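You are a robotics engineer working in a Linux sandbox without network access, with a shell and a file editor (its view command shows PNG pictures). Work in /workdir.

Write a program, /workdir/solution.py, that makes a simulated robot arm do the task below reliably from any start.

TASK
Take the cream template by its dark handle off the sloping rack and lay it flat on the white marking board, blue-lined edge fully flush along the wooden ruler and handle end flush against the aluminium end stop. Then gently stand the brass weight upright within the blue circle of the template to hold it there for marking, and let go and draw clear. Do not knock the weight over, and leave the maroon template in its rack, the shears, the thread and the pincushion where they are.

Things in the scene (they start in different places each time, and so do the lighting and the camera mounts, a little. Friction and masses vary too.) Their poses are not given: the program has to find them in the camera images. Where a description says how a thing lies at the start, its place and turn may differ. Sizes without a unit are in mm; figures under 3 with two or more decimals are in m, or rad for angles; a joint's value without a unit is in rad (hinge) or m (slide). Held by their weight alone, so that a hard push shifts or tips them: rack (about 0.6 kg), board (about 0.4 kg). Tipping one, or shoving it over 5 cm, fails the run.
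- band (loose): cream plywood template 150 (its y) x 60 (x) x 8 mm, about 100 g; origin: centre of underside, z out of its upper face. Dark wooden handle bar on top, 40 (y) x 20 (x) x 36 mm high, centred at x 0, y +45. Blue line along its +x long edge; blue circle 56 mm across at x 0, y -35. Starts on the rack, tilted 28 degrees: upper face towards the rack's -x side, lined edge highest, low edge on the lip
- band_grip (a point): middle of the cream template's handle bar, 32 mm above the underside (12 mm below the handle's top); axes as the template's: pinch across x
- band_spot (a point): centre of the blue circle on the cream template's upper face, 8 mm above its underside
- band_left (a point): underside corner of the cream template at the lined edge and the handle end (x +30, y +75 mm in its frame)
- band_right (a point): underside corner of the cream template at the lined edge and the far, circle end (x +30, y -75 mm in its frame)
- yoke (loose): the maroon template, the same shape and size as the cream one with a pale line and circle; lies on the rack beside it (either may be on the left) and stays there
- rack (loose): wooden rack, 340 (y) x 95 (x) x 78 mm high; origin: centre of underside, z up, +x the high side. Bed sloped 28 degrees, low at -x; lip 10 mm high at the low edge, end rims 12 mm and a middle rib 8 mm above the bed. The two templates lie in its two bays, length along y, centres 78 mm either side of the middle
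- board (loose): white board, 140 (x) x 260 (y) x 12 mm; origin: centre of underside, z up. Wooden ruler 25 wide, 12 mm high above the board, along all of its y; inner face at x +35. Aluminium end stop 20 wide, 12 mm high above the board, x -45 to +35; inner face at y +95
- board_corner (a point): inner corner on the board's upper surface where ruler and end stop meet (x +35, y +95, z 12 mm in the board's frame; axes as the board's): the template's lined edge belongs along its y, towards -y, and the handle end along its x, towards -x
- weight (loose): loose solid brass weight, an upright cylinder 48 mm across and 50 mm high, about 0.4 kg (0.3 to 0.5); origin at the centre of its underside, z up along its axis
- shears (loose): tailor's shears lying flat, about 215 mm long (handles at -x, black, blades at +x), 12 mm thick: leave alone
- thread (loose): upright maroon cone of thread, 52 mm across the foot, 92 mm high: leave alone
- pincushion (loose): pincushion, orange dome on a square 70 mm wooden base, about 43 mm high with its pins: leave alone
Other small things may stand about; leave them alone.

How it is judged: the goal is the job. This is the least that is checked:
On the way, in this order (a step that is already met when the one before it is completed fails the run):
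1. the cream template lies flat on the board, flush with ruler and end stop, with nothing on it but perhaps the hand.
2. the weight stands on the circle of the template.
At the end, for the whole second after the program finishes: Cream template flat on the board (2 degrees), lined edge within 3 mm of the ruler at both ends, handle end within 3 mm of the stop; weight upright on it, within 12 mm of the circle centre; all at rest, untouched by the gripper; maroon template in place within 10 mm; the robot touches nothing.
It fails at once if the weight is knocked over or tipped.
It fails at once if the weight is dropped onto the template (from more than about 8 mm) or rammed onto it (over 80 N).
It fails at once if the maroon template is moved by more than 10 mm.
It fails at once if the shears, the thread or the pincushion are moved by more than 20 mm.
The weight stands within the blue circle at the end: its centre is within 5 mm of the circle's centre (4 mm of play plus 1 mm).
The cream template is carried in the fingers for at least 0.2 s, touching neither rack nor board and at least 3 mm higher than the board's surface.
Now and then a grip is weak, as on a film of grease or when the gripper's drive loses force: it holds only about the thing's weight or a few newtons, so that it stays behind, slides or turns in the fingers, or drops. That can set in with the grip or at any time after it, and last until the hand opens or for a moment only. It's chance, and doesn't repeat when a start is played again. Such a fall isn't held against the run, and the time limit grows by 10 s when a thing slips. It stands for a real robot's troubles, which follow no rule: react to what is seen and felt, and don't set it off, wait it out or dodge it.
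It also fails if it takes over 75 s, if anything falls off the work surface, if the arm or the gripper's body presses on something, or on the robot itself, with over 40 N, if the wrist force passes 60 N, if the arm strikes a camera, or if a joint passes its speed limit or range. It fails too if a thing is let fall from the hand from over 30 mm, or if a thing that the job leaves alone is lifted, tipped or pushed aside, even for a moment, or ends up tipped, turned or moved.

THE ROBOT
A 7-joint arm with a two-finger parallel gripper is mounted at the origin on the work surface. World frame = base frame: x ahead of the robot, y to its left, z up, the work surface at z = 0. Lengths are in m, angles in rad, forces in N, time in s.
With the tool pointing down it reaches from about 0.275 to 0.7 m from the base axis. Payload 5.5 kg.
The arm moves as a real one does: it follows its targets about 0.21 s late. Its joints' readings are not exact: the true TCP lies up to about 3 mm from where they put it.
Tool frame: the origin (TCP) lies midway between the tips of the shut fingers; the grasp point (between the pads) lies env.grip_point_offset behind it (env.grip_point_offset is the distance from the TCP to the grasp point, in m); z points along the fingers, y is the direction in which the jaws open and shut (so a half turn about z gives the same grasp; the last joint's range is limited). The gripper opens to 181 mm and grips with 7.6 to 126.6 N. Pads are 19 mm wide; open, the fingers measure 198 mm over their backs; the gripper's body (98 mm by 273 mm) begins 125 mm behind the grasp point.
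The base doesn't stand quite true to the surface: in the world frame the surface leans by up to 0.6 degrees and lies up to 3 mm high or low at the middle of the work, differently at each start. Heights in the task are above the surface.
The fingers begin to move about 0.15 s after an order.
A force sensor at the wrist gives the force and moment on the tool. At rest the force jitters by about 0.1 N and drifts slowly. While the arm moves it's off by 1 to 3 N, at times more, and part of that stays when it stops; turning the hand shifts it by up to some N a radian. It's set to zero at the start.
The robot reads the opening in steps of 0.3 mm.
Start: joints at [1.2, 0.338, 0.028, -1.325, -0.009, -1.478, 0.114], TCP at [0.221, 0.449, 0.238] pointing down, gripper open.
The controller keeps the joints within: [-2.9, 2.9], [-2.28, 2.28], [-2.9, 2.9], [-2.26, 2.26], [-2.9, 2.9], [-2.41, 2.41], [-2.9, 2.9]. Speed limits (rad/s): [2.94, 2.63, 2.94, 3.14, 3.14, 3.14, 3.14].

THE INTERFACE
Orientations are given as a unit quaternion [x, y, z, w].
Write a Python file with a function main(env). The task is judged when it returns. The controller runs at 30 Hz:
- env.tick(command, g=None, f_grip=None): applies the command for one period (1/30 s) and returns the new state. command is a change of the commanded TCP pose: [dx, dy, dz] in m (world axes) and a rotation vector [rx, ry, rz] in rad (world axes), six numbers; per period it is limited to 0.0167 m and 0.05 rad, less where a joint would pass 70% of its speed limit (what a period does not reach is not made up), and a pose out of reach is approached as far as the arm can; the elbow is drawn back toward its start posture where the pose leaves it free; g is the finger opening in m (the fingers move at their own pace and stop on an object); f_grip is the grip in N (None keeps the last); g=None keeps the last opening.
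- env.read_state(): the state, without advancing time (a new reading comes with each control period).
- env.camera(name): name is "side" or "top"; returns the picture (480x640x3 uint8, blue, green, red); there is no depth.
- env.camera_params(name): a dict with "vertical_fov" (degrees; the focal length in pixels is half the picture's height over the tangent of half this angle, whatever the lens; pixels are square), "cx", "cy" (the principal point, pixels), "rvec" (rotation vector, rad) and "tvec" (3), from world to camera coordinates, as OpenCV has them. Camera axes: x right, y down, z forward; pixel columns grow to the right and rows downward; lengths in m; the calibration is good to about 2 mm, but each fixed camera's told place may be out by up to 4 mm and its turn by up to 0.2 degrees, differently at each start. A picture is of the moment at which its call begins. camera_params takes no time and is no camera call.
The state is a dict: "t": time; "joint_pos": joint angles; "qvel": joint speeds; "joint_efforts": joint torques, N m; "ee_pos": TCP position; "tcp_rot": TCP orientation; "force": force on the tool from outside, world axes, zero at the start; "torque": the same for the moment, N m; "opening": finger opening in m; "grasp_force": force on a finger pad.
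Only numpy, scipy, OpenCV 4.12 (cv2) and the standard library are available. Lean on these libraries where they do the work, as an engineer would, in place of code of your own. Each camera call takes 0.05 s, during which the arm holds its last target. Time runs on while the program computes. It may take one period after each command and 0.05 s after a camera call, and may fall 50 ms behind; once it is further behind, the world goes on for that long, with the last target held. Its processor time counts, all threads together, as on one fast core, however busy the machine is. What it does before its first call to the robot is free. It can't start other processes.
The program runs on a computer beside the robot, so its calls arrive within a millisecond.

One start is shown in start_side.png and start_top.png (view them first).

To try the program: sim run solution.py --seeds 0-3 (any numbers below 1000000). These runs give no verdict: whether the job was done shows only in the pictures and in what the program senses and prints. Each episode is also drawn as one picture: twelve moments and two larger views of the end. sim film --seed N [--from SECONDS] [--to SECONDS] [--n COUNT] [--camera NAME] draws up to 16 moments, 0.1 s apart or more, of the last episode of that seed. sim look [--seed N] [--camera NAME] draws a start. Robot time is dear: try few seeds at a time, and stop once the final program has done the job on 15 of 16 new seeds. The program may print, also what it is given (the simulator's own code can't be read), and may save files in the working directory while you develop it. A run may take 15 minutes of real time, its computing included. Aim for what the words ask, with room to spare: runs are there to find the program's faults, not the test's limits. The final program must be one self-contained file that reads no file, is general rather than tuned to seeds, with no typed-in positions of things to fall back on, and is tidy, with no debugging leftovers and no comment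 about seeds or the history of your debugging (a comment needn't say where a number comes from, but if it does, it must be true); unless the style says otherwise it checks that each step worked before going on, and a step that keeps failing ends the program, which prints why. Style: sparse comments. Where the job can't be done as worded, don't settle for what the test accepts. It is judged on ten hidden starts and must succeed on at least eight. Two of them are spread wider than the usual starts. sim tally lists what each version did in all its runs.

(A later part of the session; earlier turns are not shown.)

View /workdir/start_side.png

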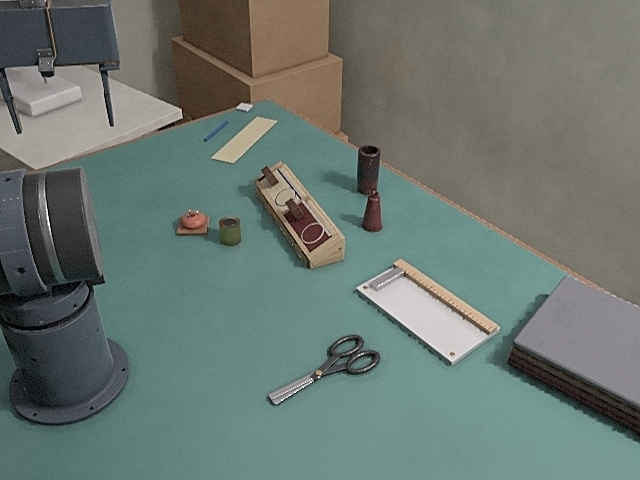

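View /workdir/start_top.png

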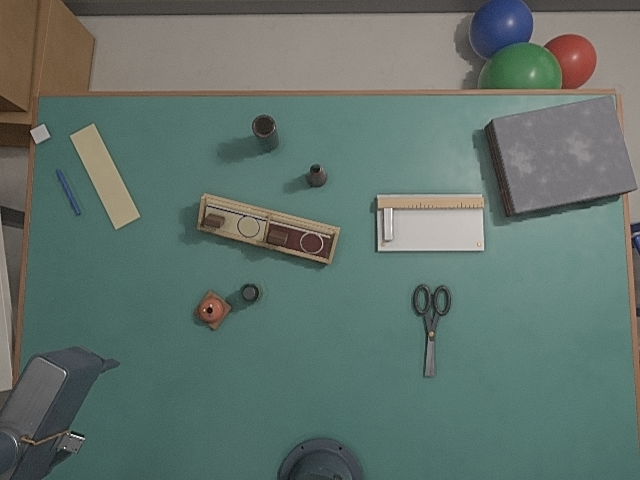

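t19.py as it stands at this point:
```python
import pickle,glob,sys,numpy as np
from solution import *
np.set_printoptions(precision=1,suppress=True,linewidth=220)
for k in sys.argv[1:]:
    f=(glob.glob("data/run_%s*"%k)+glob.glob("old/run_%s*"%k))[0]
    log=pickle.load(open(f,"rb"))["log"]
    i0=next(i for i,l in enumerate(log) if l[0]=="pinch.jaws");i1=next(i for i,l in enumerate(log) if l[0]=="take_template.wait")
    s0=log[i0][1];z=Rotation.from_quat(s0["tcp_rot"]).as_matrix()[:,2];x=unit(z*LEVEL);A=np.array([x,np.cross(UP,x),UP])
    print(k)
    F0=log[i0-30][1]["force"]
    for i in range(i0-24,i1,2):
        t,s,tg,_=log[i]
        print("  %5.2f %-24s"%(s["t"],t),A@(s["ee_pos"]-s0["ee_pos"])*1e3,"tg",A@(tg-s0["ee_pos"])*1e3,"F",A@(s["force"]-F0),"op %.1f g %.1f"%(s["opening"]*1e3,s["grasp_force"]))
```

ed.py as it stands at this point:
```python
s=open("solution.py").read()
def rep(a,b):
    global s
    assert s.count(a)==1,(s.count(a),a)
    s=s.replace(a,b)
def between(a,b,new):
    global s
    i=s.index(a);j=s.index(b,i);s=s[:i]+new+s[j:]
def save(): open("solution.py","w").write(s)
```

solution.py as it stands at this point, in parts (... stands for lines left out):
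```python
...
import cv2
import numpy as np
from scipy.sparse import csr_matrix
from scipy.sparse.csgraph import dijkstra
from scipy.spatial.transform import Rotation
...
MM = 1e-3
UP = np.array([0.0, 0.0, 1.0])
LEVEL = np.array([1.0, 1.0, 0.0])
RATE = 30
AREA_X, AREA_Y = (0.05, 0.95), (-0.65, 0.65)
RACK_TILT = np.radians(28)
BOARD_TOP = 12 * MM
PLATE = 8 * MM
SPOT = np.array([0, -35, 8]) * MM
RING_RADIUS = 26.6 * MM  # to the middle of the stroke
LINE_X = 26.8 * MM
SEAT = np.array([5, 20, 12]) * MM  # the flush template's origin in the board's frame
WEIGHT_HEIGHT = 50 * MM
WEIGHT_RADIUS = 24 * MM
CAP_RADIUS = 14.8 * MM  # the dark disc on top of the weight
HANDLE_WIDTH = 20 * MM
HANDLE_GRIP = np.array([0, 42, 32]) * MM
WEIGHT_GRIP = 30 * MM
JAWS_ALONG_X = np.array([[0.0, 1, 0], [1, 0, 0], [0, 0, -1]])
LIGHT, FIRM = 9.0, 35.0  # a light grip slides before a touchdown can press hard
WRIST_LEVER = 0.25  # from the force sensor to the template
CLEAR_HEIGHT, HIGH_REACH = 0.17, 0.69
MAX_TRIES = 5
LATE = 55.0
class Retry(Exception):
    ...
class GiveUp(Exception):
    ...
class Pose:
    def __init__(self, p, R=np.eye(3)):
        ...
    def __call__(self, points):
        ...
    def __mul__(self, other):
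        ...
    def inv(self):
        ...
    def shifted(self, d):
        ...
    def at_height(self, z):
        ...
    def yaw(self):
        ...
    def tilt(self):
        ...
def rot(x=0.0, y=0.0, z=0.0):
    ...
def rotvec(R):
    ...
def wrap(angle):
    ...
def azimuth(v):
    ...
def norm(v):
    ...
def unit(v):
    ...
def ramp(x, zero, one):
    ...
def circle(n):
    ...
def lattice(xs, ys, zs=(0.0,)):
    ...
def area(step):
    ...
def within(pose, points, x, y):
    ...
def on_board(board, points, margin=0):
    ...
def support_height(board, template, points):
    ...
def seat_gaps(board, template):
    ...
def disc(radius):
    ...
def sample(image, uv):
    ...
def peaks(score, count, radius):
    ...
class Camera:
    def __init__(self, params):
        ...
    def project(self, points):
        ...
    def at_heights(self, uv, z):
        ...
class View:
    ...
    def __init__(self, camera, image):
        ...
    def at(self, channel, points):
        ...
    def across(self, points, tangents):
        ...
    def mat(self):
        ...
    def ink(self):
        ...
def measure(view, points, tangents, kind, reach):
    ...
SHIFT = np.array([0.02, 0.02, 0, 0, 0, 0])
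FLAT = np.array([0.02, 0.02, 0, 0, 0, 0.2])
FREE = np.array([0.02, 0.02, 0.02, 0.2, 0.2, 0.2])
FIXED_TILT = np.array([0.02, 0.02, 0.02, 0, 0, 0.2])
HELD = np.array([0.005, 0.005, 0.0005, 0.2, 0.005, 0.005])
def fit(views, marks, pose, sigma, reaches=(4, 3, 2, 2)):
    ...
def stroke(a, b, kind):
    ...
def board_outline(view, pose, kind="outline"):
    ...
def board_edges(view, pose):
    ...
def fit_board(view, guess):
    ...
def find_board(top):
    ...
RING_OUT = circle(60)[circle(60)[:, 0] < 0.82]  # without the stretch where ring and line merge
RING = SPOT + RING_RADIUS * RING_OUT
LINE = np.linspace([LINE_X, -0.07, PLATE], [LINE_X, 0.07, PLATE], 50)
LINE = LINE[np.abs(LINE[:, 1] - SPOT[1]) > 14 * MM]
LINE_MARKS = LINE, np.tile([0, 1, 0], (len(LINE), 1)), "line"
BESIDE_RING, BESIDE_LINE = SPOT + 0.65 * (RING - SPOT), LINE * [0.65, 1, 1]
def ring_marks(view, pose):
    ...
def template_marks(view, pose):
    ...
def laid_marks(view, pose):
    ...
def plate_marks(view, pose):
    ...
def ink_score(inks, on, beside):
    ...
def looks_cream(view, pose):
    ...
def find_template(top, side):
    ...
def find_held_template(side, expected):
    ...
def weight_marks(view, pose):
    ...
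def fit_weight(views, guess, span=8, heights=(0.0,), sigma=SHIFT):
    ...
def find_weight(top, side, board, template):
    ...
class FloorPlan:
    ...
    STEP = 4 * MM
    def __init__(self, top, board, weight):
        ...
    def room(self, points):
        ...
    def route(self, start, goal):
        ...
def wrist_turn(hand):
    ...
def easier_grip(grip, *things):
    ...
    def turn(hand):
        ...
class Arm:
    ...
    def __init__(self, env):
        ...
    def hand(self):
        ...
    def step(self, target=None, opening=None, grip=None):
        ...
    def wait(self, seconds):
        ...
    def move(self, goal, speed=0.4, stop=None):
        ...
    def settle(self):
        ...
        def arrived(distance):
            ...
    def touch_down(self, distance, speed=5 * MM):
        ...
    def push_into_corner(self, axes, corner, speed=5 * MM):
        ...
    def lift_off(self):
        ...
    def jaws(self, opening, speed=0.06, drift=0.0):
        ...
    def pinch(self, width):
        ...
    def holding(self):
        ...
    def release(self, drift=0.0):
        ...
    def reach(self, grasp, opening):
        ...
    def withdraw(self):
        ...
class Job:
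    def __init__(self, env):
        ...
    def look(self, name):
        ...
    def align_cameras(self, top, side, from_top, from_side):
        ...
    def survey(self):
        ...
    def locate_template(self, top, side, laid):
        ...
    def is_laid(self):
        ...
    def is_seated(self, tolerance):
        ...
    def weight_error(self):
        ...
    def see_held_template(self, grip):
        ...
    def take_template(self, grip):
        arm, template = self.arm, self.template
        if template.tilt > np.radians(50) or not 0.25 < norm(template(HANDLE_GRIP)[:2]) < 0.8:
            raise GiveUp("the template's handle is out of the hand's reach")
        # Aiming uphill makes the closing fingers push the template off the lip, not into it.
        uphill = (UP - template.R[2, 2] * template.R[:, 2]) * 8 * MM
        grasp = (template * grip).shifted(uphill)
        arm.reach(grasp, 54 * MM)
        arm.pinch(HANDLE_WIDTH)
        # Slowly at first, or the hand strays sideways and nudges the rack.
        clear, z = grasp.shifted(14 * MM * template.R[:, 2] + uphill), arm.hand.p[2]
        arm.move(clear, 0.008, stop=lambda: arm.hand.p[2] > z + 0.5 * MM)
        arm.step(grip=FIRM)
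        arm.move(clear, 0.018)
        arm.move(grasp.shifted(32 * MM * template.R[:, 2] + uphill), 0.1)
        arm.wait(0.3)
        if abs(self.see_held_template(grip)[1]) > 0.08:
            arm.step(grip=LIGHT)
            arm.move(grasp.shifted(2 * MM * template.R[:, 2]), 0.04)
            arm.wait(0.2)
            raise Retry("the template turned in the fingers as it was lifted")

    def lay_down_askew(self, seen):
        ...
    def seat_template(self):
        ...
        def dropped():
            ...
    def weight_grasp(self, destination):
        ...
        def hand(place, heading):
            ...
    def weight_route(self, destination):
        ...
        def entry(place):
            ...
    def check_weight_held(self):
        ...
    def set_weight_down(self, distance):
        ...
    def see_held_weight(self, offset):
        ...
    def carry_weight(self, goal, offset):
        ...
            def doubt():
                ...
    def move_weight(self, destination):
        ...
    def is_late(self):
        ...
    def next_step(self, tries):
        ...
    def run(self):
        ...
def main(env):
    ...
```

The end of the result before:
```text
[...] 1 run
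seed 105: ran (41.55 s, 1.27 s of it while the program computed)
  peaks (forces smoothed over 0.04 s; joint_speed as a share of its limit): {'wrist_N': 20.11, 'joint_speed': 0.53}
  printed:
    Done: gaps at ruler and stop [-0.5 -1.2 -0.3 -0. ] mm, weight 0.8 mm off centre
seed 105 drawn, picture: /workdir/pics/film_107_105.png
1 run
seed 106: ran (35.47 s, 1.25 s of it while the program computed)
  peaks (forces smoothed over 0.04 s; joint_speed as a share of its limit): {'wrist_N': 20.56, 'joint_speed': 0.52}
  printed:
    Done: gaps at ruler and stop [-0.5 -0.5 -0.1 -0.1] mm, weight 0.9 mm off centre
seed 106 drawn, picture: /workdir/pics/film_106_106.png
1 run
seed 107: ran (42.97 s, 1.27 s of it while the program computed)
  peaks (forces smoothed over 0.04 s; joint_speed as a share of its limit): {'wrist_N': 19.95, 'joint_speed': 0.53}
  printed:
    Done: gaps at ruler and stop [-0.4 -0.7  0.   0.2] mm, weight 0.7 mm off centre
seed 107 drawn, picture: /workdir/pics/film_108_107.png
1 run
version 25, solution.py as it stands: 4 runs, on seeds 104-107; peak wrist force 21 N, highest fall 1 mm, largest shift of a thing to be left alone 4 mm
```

```bash
cd /workdir && for s in 104 105 106 107; do sim look --seed $s --camera top; done
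```

```text
picture: /workdir/pics/look_5.png
picture: /workdir/pics/look_6.png
picture: /workdir/pics/look_7.png
picture: /workdir/pics/look_8.png
```

```bash
cd /workdir && cat > t20.py <<'EOF'
import cv2,glob,numpy as np
out=[];o2=[]
for s,l in zip(range(104,108),range(5,9)):
    a=cv2.imread(f"pics/look_{l}.png");f=cv2.imread(glob.glob(f"pics/film_*_{s}.png")[0]);print(a.shape,f.shape)
    b=f[675:,:600];a=cv2.resize(a,(600,450),interpolation=cv2.INTER_AREA)
    out.append(np.clip(128+2*(b.astype(int)-a),0,255).astype(np.uint8)[60:380,80:520]);o2.append(b[60:380,80:520])
cv2.imwrite("pics/z.png",np.vstack([np.hstack(out),np.hstack(o2)]))
EOF
python3 t20.py
```

View /workdir/pics/z.png

```text
(480, 640, 3) (1125, 1200, 3)
(480, 640, 3) (1125, 1200, 3)
(480, 640, 3) (1125, 1200, 3)
(480, 640, 3) (1125, 1200, 3)
```

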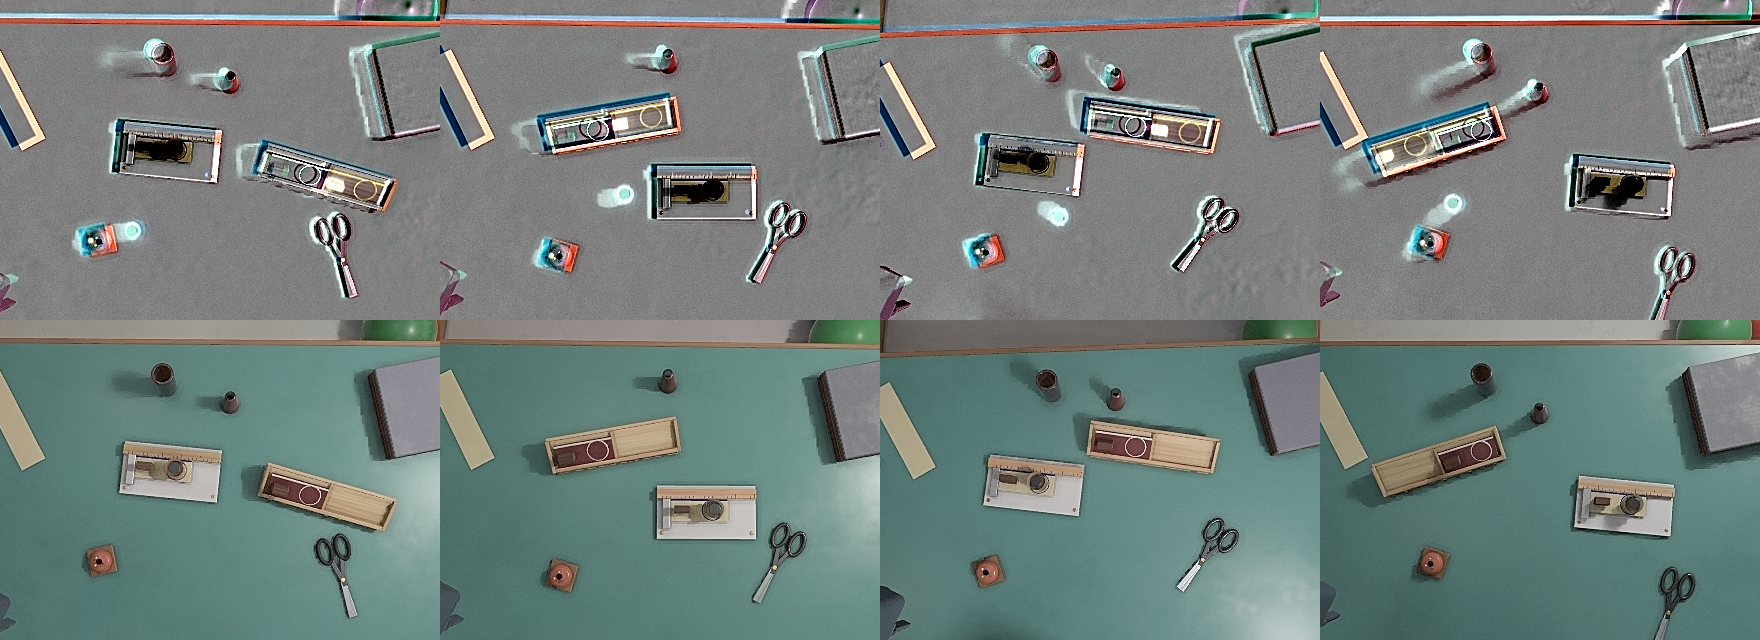

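```bash
cd /workdir && rm -f data/run_*; for s in 104 105 106 107; do (cat solution.py; sed "s|run_%s.pkl|run_$s%s.pkl|" dbg_tail.py; cat short_tail.py) > sh_$s.py; sim run sh_$s.py --seeds $s > o$s.txt 2>&1 & done; wait; sim tally | tail -5; grep -h survey o10[4-7].txt
```

```text
version 25, solution.py as it stands: 4 runs, on seeds 104-107; peak wrist force 21 N, highest fall 1 mm, largest shift of a thing to be left alone 4 mm
version 26, sh_107.py: 1 runs, on seeds 107; peak wrist force 8 N, highest fall 0 mm, largest shift of a thing to be left alone 4 mm
version 27, sh_105.py: 1 runs, on seeds 105; peak wrist force 4 N, highest fall 0 mm, largest shift of a thing to be left alone 0 mm
version 28, sh_104.py: 1 runs, on seeds 104; peak wrist force 2 N, highest fall 0 mm, largest shift of a thing to be left alone 0 mm
version 29, sh_106.py: 1 runs, on seeds 106; peak wrist force 6 N, highest fall 0 mm, largest shift of a thing to be left alone 0 mm
      0.0 survey board [591.6 122.2  -0. ] -5.1 tmpl [ 501.1 -356.6   43.7] tilt 28.0 gaps [ 43.4  70.2 510.8 501.4] w [383.7 196.8   2.4] err 597.3
      0.0 survey board [ 496. -107.   -0.] 0.7 tmpl [679.1  61.3  42.6] tilt 28.0 gaps [-163.  -189.5 -149.6 -140.2] w [484.2  90.6  -0.5] err 214.0
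      0.0 survey board [570.7 185.5  -0. ] -7.8 tmpl [ 643.6 -210.9   44. ] tilt 28.0 gaps [-120.9 -114.4  403.9  401.7] w [427.9  98.9  -0.3] err 403.7
      12.9 survey board [570.7 185.5   0. ] -7.8 tmpl [ 643.4 -211.7   43.9] tilt 28.0 gaps [-120.9 -114.3  404.9  402.6] w [427.9  98.9  -0.4] err 404.4
      0.0 survey board [ 491.7 -244.    -0. ] -5.4 tmpl [587.3 327.7  38.1] tilt 28.0 gaps [  -2.1  -59.8 -562.5 -542.1] w [444.1 194.2  -3.9] err 186.3
```

```bash
cd /workdir && cat o106.txt; python3 t19.py 107; cat > t21.py <<'EOF'
import pickle,glob,cv2,numpy as np
d=pickle.load(open(glob.glob("data/run_107*")[0],"rb"))
S=[p[3] for p in d["pics"] if p[0]=="side"]
cv2.imwrite("pics/z.png",cv2.resize(np.hstack([S[0][100:300,150:450],S[-1][100:300,150:450]]),None,fx=3,fy=3,interpolation=cv2.INTER_CUBIC))
EOF
python3 t21.py
```

View /workdir/pics/z.png

```text
seed 106: ran (22.03 s, 0.97 s of it while the program computed)
  peaks (forces smoothed over 0.04 s; joint_speed as a share of its limit): {'wrist_N': 5.46, 'joint_speed': 0.49}
  printed:
      0.0 survey board [570.7 185.5  -0. ] -7.8 tmpl [ 643.6 -210.9   44. ] tilt 28.0 gaps [-120.9 -114.4  403.9  401.7] w [427.9  98.9  -0.3] err 403.7
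      7.8 find_held_template [-2.1  0.4 -2.7] [ 5.8  0.  -0. ] m 0.92
    9.2 s, trying to seat the template: the template turned in the fingers as it was lifted
      12.9 survey board [570.7 185.5   0. ] -7.8 tmpl [ 643.4 -211.7   43.9] tilt 28.0 gaps [-120.9 -114.3  404.9  402.6] w [427.9  98.9  -0.4] err 404.4
      20.7 find_held_template [-2.   0.3 -0. ] [ 1.2  0.  -0.2] m 0.91
    Stopped: short
      key 9853f9e9 to_robot [0. 0. 0.]
seed 106 drawn, picture: /workdir/pics/film_111_106.png
1 run
107
   3.62 reach.move               [-17.7   1.6  29.7] tg [-8.1  0.9 12.7] F [ 0.4 -0.2  1. ] op 54.1 g 0.0
   3.69 reach.move               [-13.9   1.3  23.1] tg [-5.1  0.9  7. ] F [-0.2  1.3  1.7] op 54.1 g 0.0
   3.76 reach.move               [-10.3   1.1  16.6] tg [-2.8  0.9  2.8] F [1.1 1.  2.5] op 54.1 g 0.0
   3.83 reach.move               [-7.4  0.8 10.6] tg [-1.4  0.9  0.1] F [-0.7  0.5  1.5] op 54.1 g 0.0
   3.89 settle.wait              [-5.1  0.6  5.7] tg [-0.8  0.9 -1.1] F [0.  0.6 1.6] op 54.1 g 0.0
   3.96 settle.wait              [-3.4  0.5  2.3] tg [-0.8  0.9 -1.1] F [0.5 0.3 2. ] op 54.1 g 0.0
   4.03 settle.wait              [-2.2  0.2  0.5] tg [-0.8  0.9 -1.1] F [0.1 0.5 1.2] op 54.1 g 0.0
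   4.09 settle.wait              [-1.1 -0.4  0.1] tg [-0.8  0.9 -1.1] F [-0.1  0.4  2. ] op 54.1 g 0.0
   4.16 settle.wait              [-0.2 -1.2  0.2] tg [-0.8  0.9 -1.1] F [-0.3  0.6  1. ] op 54.1 g 0.0
   4.22 reach.settle             [ 0.3 -1.6  0.5] tg [-0.8  0.9 -1.1] F [-0.1  0.2  1.9] op 54.1 g 0.0
   4.29 reach.settle             [ 0.4 -1.3  0.5] tg [-0.8  0.9 -1.1] F [-0.2 -0.   1.7] op 54.1 g 0.0
   4.36 reach.settle             [ 0.2 -0.7  0.3] tg [-0.8  0.9 -1.1] F [-0.6 -0.3  1.8] op 54.1 g 0.0
   4.42 pinch.jaws               [0. 0. 0.] tg [-0.8  0.9 -1.1] F [-0.1 -0.2  1.8] op 54.1 g 0.0
   4.49 pinch.jaws               [-0.2  0.5 -0.2] tg [-0.8  0.9 -1.1] F [-0.2  0.   2. ] op 54.1 g 0.0
   4.56 pinch.jaws               [-0.3  0.9 -0.4] tg [-0.8  0.9 -1.1] F [ 0.1 -0.2  1.3] op 54.1 g 0.0
   4.62 pinch.jaws               [-0.3  1.1 -0.4] tg [-0.8  0.9 -1.1] F [ 0.  -0.2  1.3] op 52.4 g 0.0
   4.69 pinch.jaws               [-0.3  1.2 -0.5] tg [-0.8  0.9 -1.1] F [ 0.  -0.1  1.6] op 49.0 g 0.0
   4.76 pinch.jaws               [-0.2  1.3 -0.4] tg [-0.8  0.9 -1.1] F [-0.1 -0.   1.4] op 45.2 g 0.0
   4.83 pinch.jaws               [-0.2  1.4 -0.4] tg [-0.8  0.9 -1.1] F [-0.3 -0.1  1.9] op 41.1 g 0.0
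   4.89 pinch.jaws               [-0.1  1.5 -0.4] tg [-0.8  0.9 -1.1] F [-0.4 -0.   1.9] op 37.4 g 0.0
   4.96 pinch.jaws               [-0.1  1.5 -0.4] tg [-0.8  0.9 -1.1] F [-0.   0.1  1.8] op 33.3 g 0.0
   5.03 pinch.jaws               [-0.   1.6 -0.4] tg [-0.8  0.9 -1.1] F [-0.1  0.1  1.5] op 29.6 g 0.0
   5.09 jaws.wait                [ 0.   1.6 -0.3] tg [-0.8  0.9 -1.1] F [-0.1  0.1  1.6] op 25.5 g 0.0
   5.16 jaws.wait                [0.5 1.7 0.1] tg [-0.8  0.9 -1.1] F [ 4.6 -1.  13. ] op 21.8 g 4.9
   5.22 jaws.wait                [1.  1.7 0.6] tg [-0.8  0.9 -1.1] F [ 1. -0.  2.] op 20.1 g 9.0
   5.29 jaws.wait                [1.  1.8 0.5] tg [-0.8  0.9 -1.1] F [ 3.7 -0.4  7.8] op 20.1 g 9.0
   5.36 take_template.move       [1.  1.8 0.5] tg [-0.8  0.9 -1.1] F [ 2.8 -0.7  7.9] op 20.1 g 9.0
   5.42 take_template.move       [1.  1.8 0.5] tg [-0.8  0.9 -1. ] F [ 2.  -1.1  8.3] op 20.1 g 9.0
   5.49 take_template.move       [1.  1.8 0.5] tg [-0.8  0.9 -0.8] F [ 1.3 -1.4  7.8] op 20.1 g 9.0
   5.56 take_template.move       [1.  1.8 0.6] tg [-0.9  0.9 -0.5] F [ 1.7 -1.8  5.8] op 20.1 g 9.0
   5.62 take_template.move       [0.8 1.8 0.6] tg [-1.   0.9 -0.1] F [ 2.8 -0.   4.6] op 20.1 g 9.0
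   5.69 take_template.move       [0.4 1.7 0.6] tg [-1.1  0.9  0.5] F [ 3.2 -0.5  4.2] op 20.1 g 9.0
   5.76 take_template.move       [-0.1  1.7  0.6] tg [-1.2  0.9  1. ] F [2.5 0.  3. ] op 20.1 g 9.0
   5.83 take_template.move       [-0.7  1.6  0.6] tg [-1.4  0.9  1.5] F [2.5 0.2 1.8] op 20.1 g 9.0
   5.89 take_template.move       [-1.   1.5  0.8] tg [-1.5  0.9  2. ] F [2.5 0.6 1.3] op 20.1 g 9.0
   5.96 take_template.move       [-1.3  1.3  1. ] tg [-1.6  0.9  2.5] F [2.6 1.3 1. ] op 20.1 g 9.0
   6.03 _t.take_template         [-1.5  1.2  1.2] tg [-1.7  0.9  3. ] F [1.7 1.2 0.5] op 19.7 g 35.0
   6.09 take_template.move       [-1.7  1.2  1.5] tg [-1.7  0.9  3.1] F [2.  2.  0.7] op 19.7 g 35.0
   6.16 take_template.move       [-1.8  1.2  1.8] tg [-1.8  0.9  3.4] F [2.  1.9 0.4] op 19.7 g 35.0
   6.22 take_template.move       [-2.  1.  2.] tg [-1.9  0.9  3.9] F [1.3 2.  0.6] op 19.7 g 35.0
   6.29 take_template.move       [-2.2  0.9  2.2] tg [-2.1  0.9  4.8] F [0.5 2.  0.6] op 19.7 g 34.9
   6.36 take_template.move       [-2.4  0.7  2.5] tg [-2.4  0.9  5.8] F [0.7 2.2 0.9] op 19.7 g 34.9
   6.42 take_template.move       [-2.7  0.5  2.7] tg [-2.6  0.9  6.9] F [1.  2.  0.7] op 19.7 g 34.9
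   6.49 take_template.move       [-2.9  0.4  3.4] tg [-2.9  0.9  8. ] F [-0.1  2.1 -0. ] op 19.7 g 34.9
   6.56 take_template.move       [-3.1  0.5  4.8] tg [-3.1  0.9  9.1] F [-0.2  1.1 -0.2] op 19.7 g 34.9
   6.62 take_template.move       [-3.2  0.5  6.5] tg [-3.4  0.9 10.3] F [0.9 0.9 0.3] op 19.7 g 34.9
   6.69 take_template.move       [-3.1  0.5  8.3] tg [-3.6  0.9 11.3] F [0.2 0.7 0.3] op 19.7 g 34.9
   6.76 take_template.move       [-3.2  0.5  9.8] tg [-3.8  0.9 12.1] F [0.2 0.1 0.4] op 19.7 g 34.9
   6.83 take_template.move       [-3.3  0.7 11.1] tg [-3.9  0.9 12.7] F [0.1 0.2 1.2] op 19.7 g 34.9
   6.89 take_template.move       [-3.4  0.8 12. ] tg [-4.   0.9 13. ] F [ 0.2 -0.1  1. ] op 19.7 g 34.9
   6.96 take_template.move       [-3.6  0.9 12.6] tg [-4.2  0.9 13.3] F [ 0.1 -0.3  0.4] op 19.7 g 34.9
   7.03 take_template.move       [-3.8  1.  13.1] tg [-5.   0.9 14.8] F [0.1 0.2 0.7] op 19.7 g 34.9
   7.09 take_template.move       [-4.2  0.9 13.5] tg [-6.4  0.9 17.5] F [0.5 0.6 0.4] op 19.7 g 34.9
   7.16 take_template.move       [-5.1  0.8 14.6] tg [-8.3  0.9 21. ] F [0.3 0.6 0.2] op 19.7 g 34.9
   7.22 take_template.move       [-6.1  0.8 16.9] tg [-10.1   0.9  24.5] F [ 0.5  0.6 -0.3] op 19.7 g 34.9
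   7.29 take_template.move       [-7.1  1.1 20.2] tg [-11.5   0.9  27.2] F [0.3 0.6 0.8] op 19.7 g 34.9
   7.36 take_template.move       [-8.   1.6 24. ] tg [-12.3   0.9  28.6] F [-0.2  0.7  1. ] op 19.7 g 34.9
```

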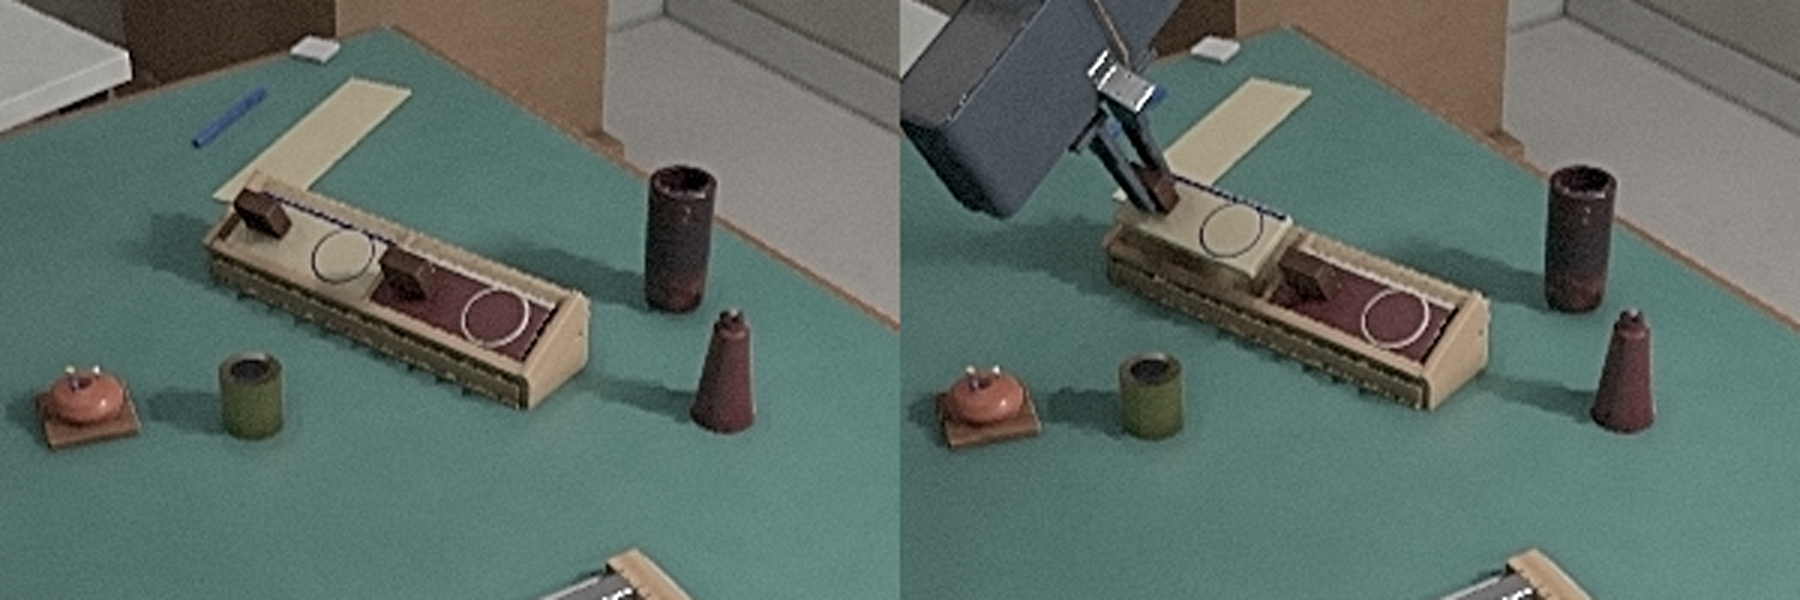

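```bash
cd /workdir && python3 t19.py 106 | tail -32; cat > e24.py <<'EOF'
from ed import *
import ed
rep("* template.R[:, 2]) * 8 * MM","* template.R[:, 2]) * 10 * MM")
rep("grasp.shifted(14 * MM * template.R[:, 2] + uphill), arm.hand.p[2]","grasp.shifted(14 * MM * UP), arm.hand.p[2]")
ed.save()
EOF
python3 e24.py; rm data/run_*;  for s in 107 47 106 3; do (cat solution.py; sed "s|run_%s.pkl|run_${s}_%s.pkl|" dbg_tail.py; cat short_tail.py) > sh_$s.py; sim run sh_$s.py --seeds $s > o$s.txt 2>&1 & done; wait; sim tally | tail -5; grep -h -E "held|trying" o107.txt o47.txt o106.txt o3.txt
```

```text
   5.47 jaws.wait                [ 0.1  0.4 -1.2] tg [-0.2 -0.2 -1.6] F [-0.9  0.6 -0.7] op 25.5 g 0.5
   5.53 jaws.wait                [ 0.1  0.4 -1.2] tg [-0.2 -0.2 -1.6] F [-0.9  0.6 -0.6] op 21.8 g 0.5
   5.60 jaws.wait                [ 0.1  0.5 -1.3] tg [-0.2 -0.2 -1.6] F [-1.8  0.   2.3] op 20.1 g 8.9
   5.67 jaws.wait                [ 0.1  0.5 -1.3] tg [-0.2 -0.2 -1.6] F [-1.8 -0.9  2.3] op 20.1 g 8.9
   5.73 take_template.move       [ 0.1  0.5 -1.3] tg [-0.2 -0.2 -1.6] F [-1.7 -1.3  2.5] op 20.1 g 8.9
   5.80 take_template.move       [ 0.1  0.5 -1.3] tg [-0.2 -0.2 -1.5] F [-1.7 -1.4  3.3] op 20.1 g 8.9
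   5.87 take_template.move       [ 0.1  0.5 -1.3] tg [-0.3 -0.2 -1.3] F [-2.1 -1.7  3.5] op 20.1 g 8.9
   5.93 take_template.move       [ 0.4  0.7 -1.1] tg [-0.3 -0.2 -1. ] F [-0.3  0.5 -1.1] op 20.1 g 8.9
   6.00 take_template.move       [ 0.8  0.7 -0.8] tg [-0.4 -0.2 -0.5] F [ 0.4  0.5 -1.4] op 20.1 g 8.9
   6.07 _t.take_template         [ 0.8  0.3 -0.7] tg [-0.5 -0.2 -0. ] F [ 0.6 -0.1 -1.8] op 19.7 g 34.6
   6.13 take_template.move       [ 0.7 -0.3 -0.5] tg [-0.6 -0.2  0. ] F [ 0.8  0.3 -1.8] op 19.7 g 34.6
   6.20 take_template.move       [ 0.7 -0.6 -0.4] tg [-0.6 -0.2  0.4] F [ 1.   0.3 -1.9] op 19.7 g 34.6
   6.27 take_template.move       [ 0.3 -0.5 -0.4] tg [-0.8 -0.2  0.9] F [ 1.1  0.3 -1.7] op 19.7 g 34.6
   6.33 take_template.move       [-0.4 -0.2 -0.7] tg [-1.  -0.2  1.8] F [ 1.2  0.4 -1.9] op 19.7 g 34.6
   6.40 take_template.move       [-1.  -0.1 -0.9] tg [-1.2 -0.2  2.8] F [ 1.   0.7 -1.7] op 19.7 g 34.6
   6.47 take_template.move       [-1.4  0.1 -0.8] tg [-1.5 -0.2  4. ] F [ 1.8  0.4 -2.3] op 19.7 g 34.6
   6.53 take_template.move       [-1.7  0.1  0.2] tg [-1.7 -0.2  5.1] F [ 0.7  0.4 -2.9] op 19.7 g 34.6
   6.60 take_template.move       [-1.9  0.2  1.8] tg [-2.  -0.2  6.3] F [ 0.7  1.  -2.3] op 19.7 g 34.6
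   6.67 take_template.move       [-1.9  0.3  3.8] tg [-2.3 -0.2  7.4] F [ 0.4 -0.2 -2.1] op 19.7 g 34.6
   6.73 take_template.move       [-1.9  0.4  5.6] tg [-2.5 -0.2  8.6] F [ 0.7  0.4 -2. ] op 19.7 g 34.6
   6.80 take_template.move       [-2.   0.5  7.1] tg [-2.8 -0.2  9.7] F [ 1.2  0.8 -1.4] op 19.7 g 34.6
   6.87 take_template.move       [-2.2  0.7  8.3] tg [-3.  -0.2 10.8] F [ 0.7  0.6 -1.7] op 19.7 g 34.6
   6.93 take_template.move       [-2.5  0.8  9.4] tg [-3.2 -0.2 11.6] F [ 0.7  0.8 -2. ] op 19.7 g 34.6
   7.00 take_template.move       [-2.7  0.5 10.4] tg [-3.4 -0.2 12.2] F [ 0.9  0.3 -2.1] op 19.7 g 34.6
   7.07 take_template.move       [-2.9  0.4 11.4] tg [-3.4 -0.2 12.5] F [ 1.1  0.1 -1.7] op 19.7 g 26.2
   7.13 take_template.move       [-3.   0.3 12.1] tg [-3.6 -0.2 12.9] F [ 0.5  0.5 -1.7] op 19.7 g 34.9
   7.20 take_template.move       [-3.2  0.2 12.6] tg [-4.4 -0.2 14.3] F [ 0.4  0.3 -2.3] op 19.7 g 35.0
   7.27 take_template.move       [-3.6  0.2 13.1] tg [-5.8 -0.2 17. ] F [ 0.7  0.7 -2.3] op 19.7 g 35.0
   7.33 take_template.move       [-4.3  0.2 14.4] tg [-7.7 -0.2 20.5] F [ 0.6  0.7 -2.5] op 19.7 g 35.0
   7.40 take_template.move       [-5.   0.2 16.8] tg [-9.5 -0.2 24. ] F [ 1.6  1.  -2.1] op 19.7 g 35.0
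   7.47 take_template.move       [-5.7  0.1 20.4] tg [-11.   -0.2  26.7] F [ 2.1  0.7 -2.1] op 19.7 g 35.0
   7.53 take_template.move       [-6.3  0.1 24.4] tg [-11.7  -0.2  28.2] F [ 1.4  1.2 -1.4] op 19.7 g 35.0
version 30, sh_107.py: 1 runs, on seeds 107; peak wrist force 7 N, highest fall 0 mm, largest shift of a thing to be left alone 2 mm
version 31, sh_106.py: 1 runs, on seeds 106; peak wrist force 5 N, highest fall 0 mm, largest shift of a thing to be left alone 0 mm
version 32, sh_47.py: 1 runs, on seeds 47; peak wrist force 3 N, highest fall 0 mm, largest shift of a thing to be left alone 3 mm
version 33, sh_3.py: 1 runs, on seeds 3; peak wrist force 2 N, highest fall 0 mm, largest shift of a thing to be left alone 1 mm
The program as it stands hasn't run.
      7.3 find_held_template [-8.4 -1.9  2.7] [-0.7  0.1  0. ] m 0.84
      7.4 find_held_template [-0.6 -0.6 -0. ] [0.7 0.  0. ] m 0.82
      7.8 find_held_template [-2.4  0.3 -0. ] [ 1.4  0.  -0.2] m 0.91
      8.6 find_held_template [-1.3  2.2 -0. ] [ 2.6  0.1 -0.1] m 0.85
```

```bash
cd /workdir && md5sum solution.py; for b in "200 201 202 203" "204 205 206 207"; do for s in $b; do sim run solution.py --seeds $s > o$s.txt 2>&1 & done; wait; done; cat o20[0-7].txt | grep -v -E "^1 run|printed"; sim tally | tail -1
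```

```text
6265c2b9be614c5cde8796efb8e4cc93  solution.py
seed 200: ran (48.34 s, 1.76 s of it while the program computed)
  peaks (forces smoothed over 0.04 s; joint_speed as a share of its limit): {'wrist_N': 19.46, 'joint_speed': 0.48}
    7.2 s, trying to seat the template: the template slipped out of the fingers
    Done: gaps at ruler and stop [ 0.4 -0.7  0.1  0.6] mm, weight 1.0 mm off centre
seed 200 drawn, picture: /workdir/pics/film_121_200.png
seed 201: ran (38.86 s, 1.31 s of it while the program computed)
  peaks (forces smoothed over 0.04 s; joint_speed as a share of its limit): {'wrist_N': 14.76, 'joint_speed': 0.47}
    Done: gaps at ruler and stop [0.1 0.  0.5 0.6] mm, weight 0.3 mm off centre
seed 201 drawn, picture: /workdir/pics/film_118_201.png
seed 202: ran (42.18 s, 1.27 s of it while the program computed)
  peaks (forces smoothed over 0.04 s; joint_speed as a share of its limit): {'wrist_N': 19.27, 'joint_speed': 0.44}
    Done: gaps at ruler and stop [-0.2 -0.5  0.2  0.4] mm, weight 0.3 mm off centre
seed 202 drawn, picture: /workdir/pics/film_119_202.png
seed 203: ran (40.98 s, 1.27 s of it while the program computed)
  peaks (forces smoothed over 0.04 s; joint_speed as a share of its limit): {'wrist_N': 16.4, 'joint_speed': 0.44}
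    Done: gaps at ruler and stop [-0.2 -1.  -0.1  0.3] mm, weight 0.3 mm off centre
seed 203 drawn, picture: /workdir/pics/film_120_203.png
seed 204: ran (48.43 s, 1.78 s of it while the program computed)
  peaks (forces smoothed over 0.04 s; joint_speed as a share of its limit): {'wrist_N': 21.23, 'joint_speed': 0.49}
    26.5 s, trying to stand the weight on the circle: the weight slid in the fingers
    Done: gaps at ruler and stop [-0.7 -0.7  0.4  0.4] mm, weight 0.6 mm off centre
seed 204 drawn, picture: /workdir/pics/film_125_204.png
seed 205: ran (36.88 s, 1.3 s of it while the program computed)
  peaks (forces smoothed over 0.04 s; joint_speed as a share of its limit): {'wrist_N': 12.2, 'joint_speed': 0.48}
    Done: gaps at ruler and stop [-0.2 -0.5 -0.4 -0.3] mm, weight 0.9 mm off centre
seed 205 drawn, picture: /workdir/pics/film_122_205.png
seed 206: ran (39.76 s, 1.31 s of it while the program computed)
  peaks (forces smoothed over 0.04 s; joint_speed as a share of its limit): {'wrist_N': 17.76, 'joint_speed': 0.49}
    Done: gaps at ruler and stop [-0.2 -0.5  0.6  0.7] mm, weight 1.5 mm off centre
seed 206 drawn, picture: /workdir/pics/film_123_206.png
seed 207: ran (38.45 s, 1.27 s of it while the program computed)
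  peaks (forces smoothed over 0.04 s; joint_speed as a share of its limit): {'wrist_N': 21.41, 'joint_speed': 0.49}
    Done: gaps at ruler and stop [-0.6 -0.9  0.1  0.2] mm, weight 0.9 mm off centre
seed 207 drawn, picture: /workdir/pics/film_124_207.png
version 34, solution.py as it stands: 8 runs, on seeds 200-207; peak wrist force 21 N, highest fall 1 mm, largest shift of a thing to be left alone 2 mm
```

```bash
cd /workdir && for b in "208 209 210 211" "212 213 214 215"; do for s in $b; do sim run solution.py --seeds $s > o$s.txt 2>&1 & done; wait; done; cat o20[89].txt o21[0-5].txt | grep -v -E "^1 run|printed"; sim tally | tail -1
cat > t22.py <<'EOF'
import cv2,glob,numpy as np
o=[]
for s in range(200,216):
    f=cv2.imread(sorted(glob.glob(f"pics/film_*_{s}.png"))[-1])[675:,:600][90:340,130:480]
    f=cv2.resize(f,None,fx=1.4,fy=1.4,interpolation=cv2.INTER_CUBIC);cv2.putText(f,str(s),(3,20),0,.7,(0,255,255),2);o.append(f)
cv2.imwrite("pics/z.png",np.vstack([np.hstack(o[i:i+4]) for i in range(0,16,4)]))
EOF
python3 t22.py
```

View /workdir/pics/z.png

```text
seed 208: ran (38.05 s, 1.22 s of it while the program computed)
  peaks (forces smoothed over 0.04 s; joint_speed as a share of its limit): {'wrist_N': 9.45, 'joint_speed': 0.48}
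    Done: gaps at ruler and stop [-0.3 -0.4 -0.   0. ] mm, weight 0.8 mm off centre
seed 208 drawn, picture: /workdir/pics/film_127_208.png
seed 209: ran (39.92 s, 1.25 s of it while the program computed)
  peaks (forces smoothed over 0.04 s; joint_speed as a share of its limit): {'wrist_N': 16.04, 'joint_speed': 0.49}
    Done: gaps at ruler and stop [-0.1 -0.6 -0.3 -0.1] mm, weight 0.6 mm off centre
seed 209 drawn, picture: /workdir/pics/film_128_209.png
seed 210: ran (39.61 s, 1.23 s of it while the program computed)
  peaks (forces smoothed over 0.04 s; joint_speed as a share of its limit): {'wrist_N': 14.95, 'joint_speed': 0.46}
    Done: gaps at ruler and stop [-1.4 -0.   1.   0.5] mm, weight 1.1 mm off centre
seed 210 drawn, picture: /workdir/pics/film_126_210.png
seed 211: ran (53.48 s, 1.73 s of it while the program computed)
  peaks (forces smoothed over 0.04 s; joint_speed as a share of its limit): {'wrist_N': 19.31, 'joint_speed': 0.52}
    8.6 s, trying to seat the template: the template turned in the fingers as it was lifted
    Done: gaps at ruler and stop [-1.  -1.3  0.4  0.6] mm, weight 0.1 mm off centre
seed 211 drawn, picture: /workdir/pics/film_129_211.png
seed 212: ran (37.12 s, 1.3 s of it while the program computed)
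  peaks (forces smoothed over 0.04 s; joint_speed as a share of its limit): {'wrist_N': 13.13, 'joint_speed': 0.61}
    Done: gaps at ruler and stop [-0.7 -0.1 -0.  -0.3] mm, weight 1.2 mm off centre
seed 212 drawn, picture: /workdir/pics/film_130_212.png
seed 213: ran (38.05 s, 1.28 s of it while the program computed)
  peaks (forces smoothed over 0.04 s; joint_speed as a share of its limit): {'wrist_N': 19.13, 'joint_speed': 0.5}
    Done: gaps at ruler and stop [-0.7 -0.8 -0.4 -0.4] mm, weight 0.8 mm off centre
seed 213 drawn, picture: /workdir/pics/film_131_213.png
seed 214: ran (39.13 s, 1.25 s of it while the program computed)
  peaks (forces smoothed over 0.04 s; joint_speed as a share of its limit): {'wrist_N': 7.38, 'joint_speed': 0.44}
    Done: gaps at ruler and stop [0.4 0.3 0.2 0.2] mm, weight 1.4 mm off centre
seed 214 drawn, picture: /workdir/pics/film_132_214.png
seed 215: ran (39.61 s, 1.32 s of it while the program computed)
  peaks (forces smoothed over 0.04 s; joint_speed as a share of its limit): {'wrist_N': 14.89, 'joint_speed': 0.44}
    Done: gaps at ruler and stop [-0.3 -0.7 -0.4 -0.2] mm, weight 0.5 mm off centre
seed 215 drawn, picture: /workdir/pics/film_133_215.png
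version 34, solution.py as it stands: 16 runs, on seeds 200-215; peak wrist force 21 N, highest fall 1 mm, largest shift of a thing to be left alone 2 mm
```

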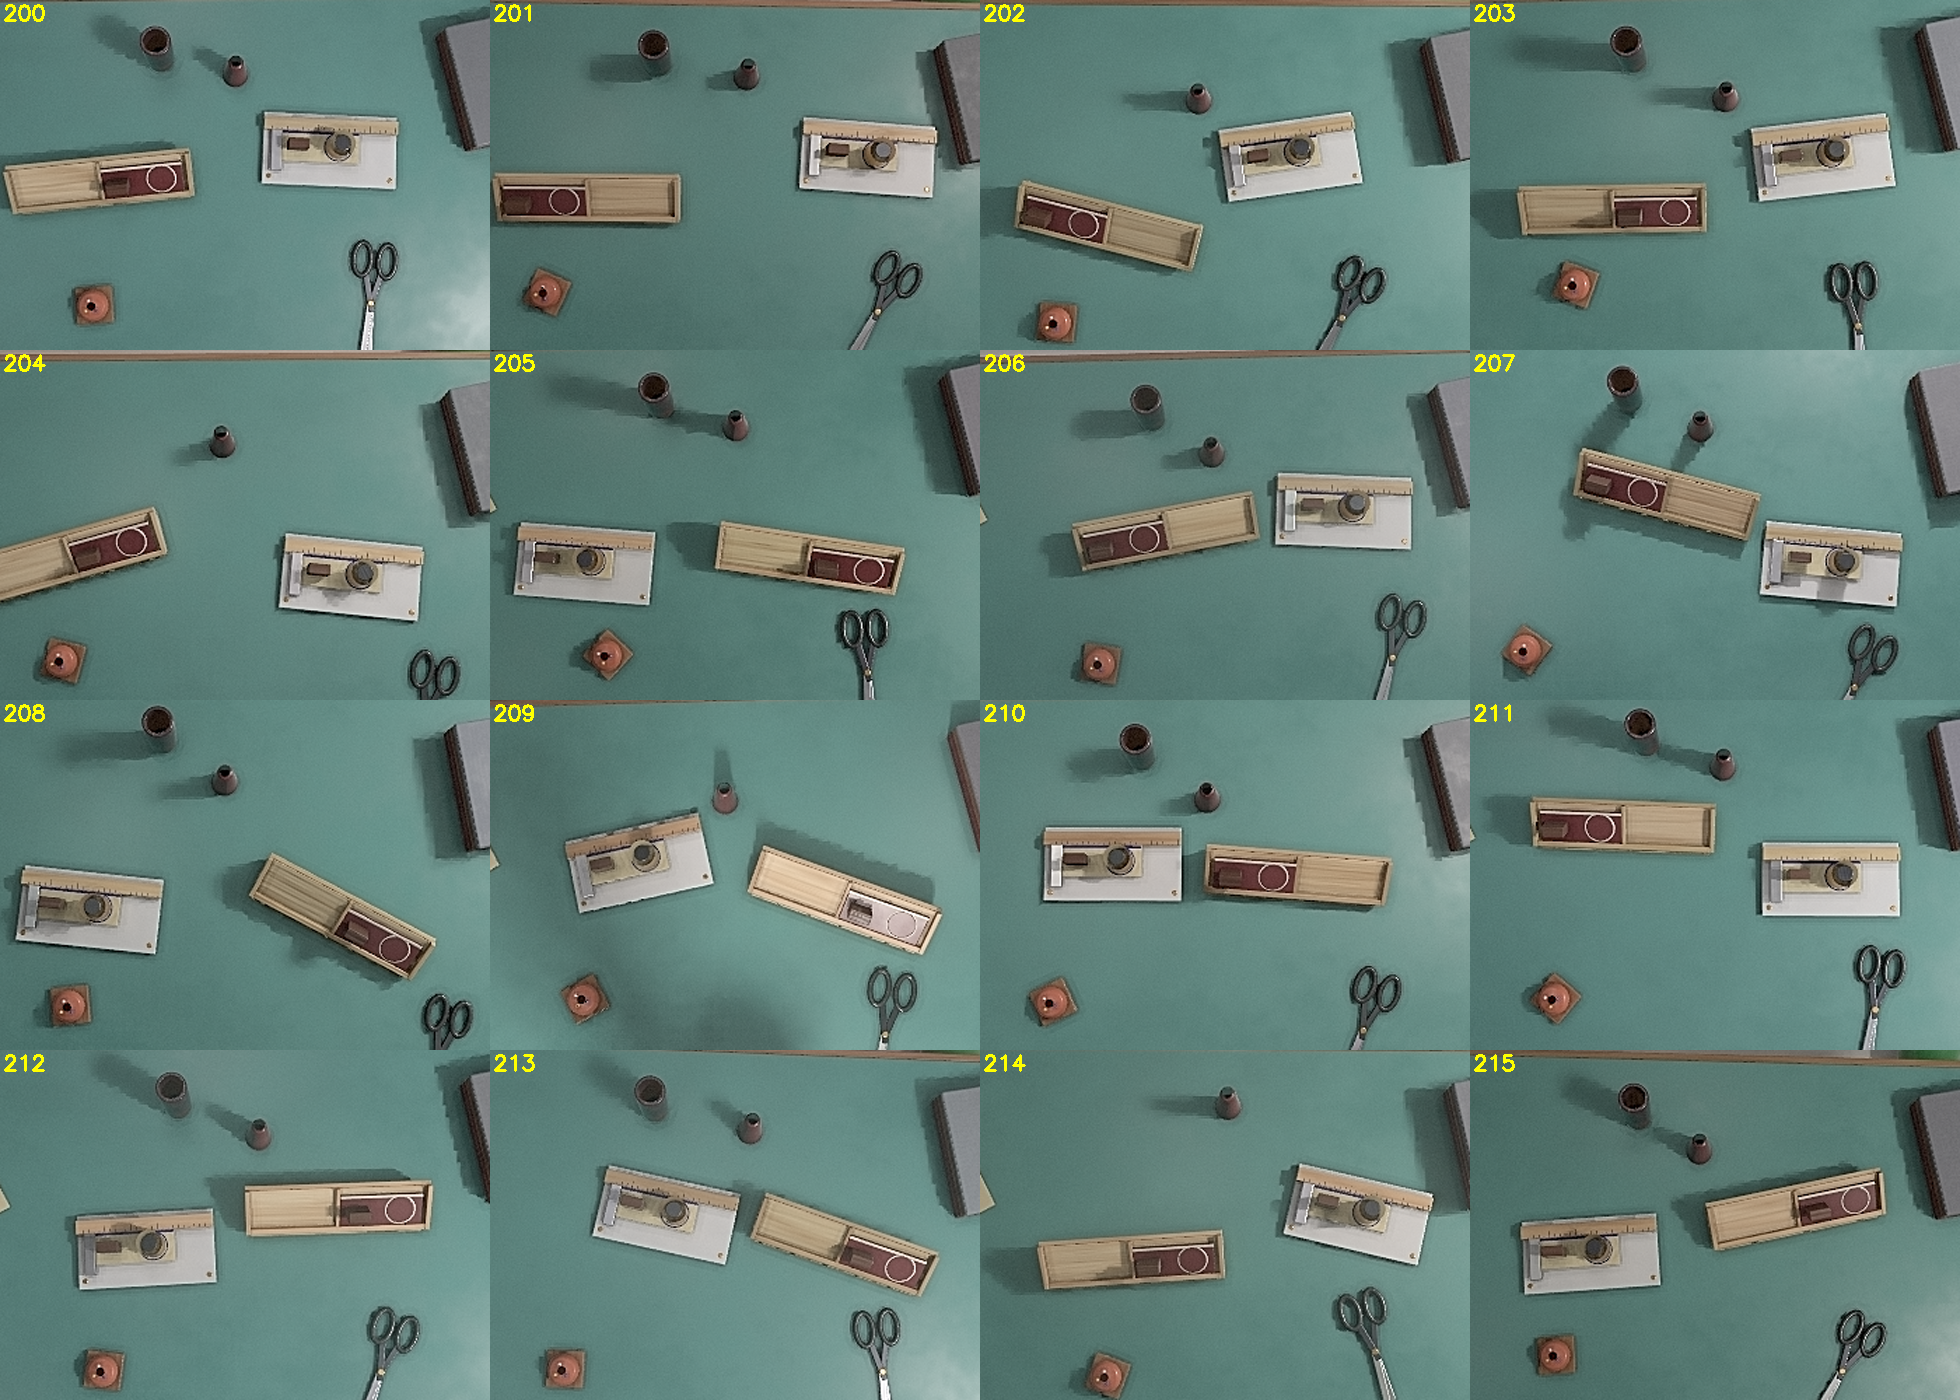

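```bash
cd /workdir && md5sum solution.py; grep -n -i -E "seed|debug|open\(|pickle|imwrite|TODO" solution.py; grep -n "print(" solution.py; grep -n "#" solution.py | grep -v -- "-----"; sim tally | tail -22
```

```text
6265c2b9be614c5cde8796efb8e4cc93  solution.py
980:                print("%.1f s, trying to %s: %s" % (self.env.read_state()["t"], name, trouble))
992:        print("Stopped:", reason)
994:    print("Done: gaps at ruler and stop %s mm, weight %.1f mm off centre"
24:RING_RADIUS = 26.6 * MM  # to the middle of the stroke
26:SEAT = np.array([5, 20, 12]) * MM  # the flush template's origin in the board's frame
29:CAP_RADIUS = 14.8 * MM  # the dark disc on top of the weight
35:LIGHT, FIRM = 9.0, 35.0  # a light grip slides before a touchdown can press hard
36:WRIST_LEVER = 0.25  # from the force sensor to the template
322:RING_OUT = circle(60)[circle(60)[:, 0] < 0.82]  # without the stretch where ring and line merge
407:        if pose.p[2] < BOARD_TOP + 3 * MM:  # higher up, the ring may pass for the foot
438:        sigma = SHIFT if cells[i, j, 2] else SHIFT + [0, 0, 3 * MM, 0, 0, 0]  # the surface leans
511:        self.width = None  # of what the fingers were last closed on
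699:        if laid and on_board(self.board, self.weight, 30):  # the weight may block the side camera
745:        # Aiming uphill makes the closing fingers push the template off the lip, not into it.
750:        # Slowly at first, or the hand strays sideways and nudges the rack.
819:        # Just off the board, so that only the stop and the ruler push back.
versions 1-22: 103 runs
version 23, sh_C.py: 1 runs, on seeds 47; peak wrist force 3 N, highest fall 0 mm, largest shift of a thing to be left alone 3 mm
version 24, sh_A.py: 1 runs, on seeds 47; peak wrist force 3 N, highest fall 0 mm, largest shift of a thing to be left alone 3 mm
version 25, solution.py: 4 runs, on seeds 104-107; peak wrist force 21 N, highest fall 1 mm, largest shift of a thing to be left alone 4 mm
version 26, sh_107.py: 1 runs, on seeds 107; peak wrist force 8 N, highest fall 0 mm, largest shift of a thing to be left alone 4 mm
version 27, sh_105.py: 1 runs, on seeds 105; peak wrist force 4 N, highest fall 0 mm, largest shift of a thing to be left alone 0 mm
version 28, sh_104.py: 1 runs, on seeds 104; peak wrist force 2 N, highest fall 0 mm, largest shift of a thing to be left alone 0 mm
version 29, sh_106.py: 1 runs, on seeds 106; peak wrist force 6 N, highest fall 0 mm, largest shift of a thing to be left alone 0 mm
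version 30, sh_107.py: 1 runs, on seeds 107; peak wrist force 7 N, highest fall 0 mm, largest shift of a thing to be left alone 2 mm
version 31, sh_106.py: 1 runs, on seeds 106; peak wrist force 5 N, highest fall 0 mm, largest shift of a thing to be left alone 0 mm
version 32, sh_47.py: 1 runs, on seeds 47; peak wrist force 3 N, highest fall 0 mm, largest shift of a thing to be left alone 3 mm
version 33, sh_3.py: 1 runs, on seeds 3; peak wrist force 2 N, highest fall 0 mm, largest shift of a thing to be left alone 1 mm
version 34, solution.py as it stands: 16 runs, on seeds 200-215; peak wrist force 21 N, highest fall 1 mm, largest shift of a thing to be left alone 2 mm
```

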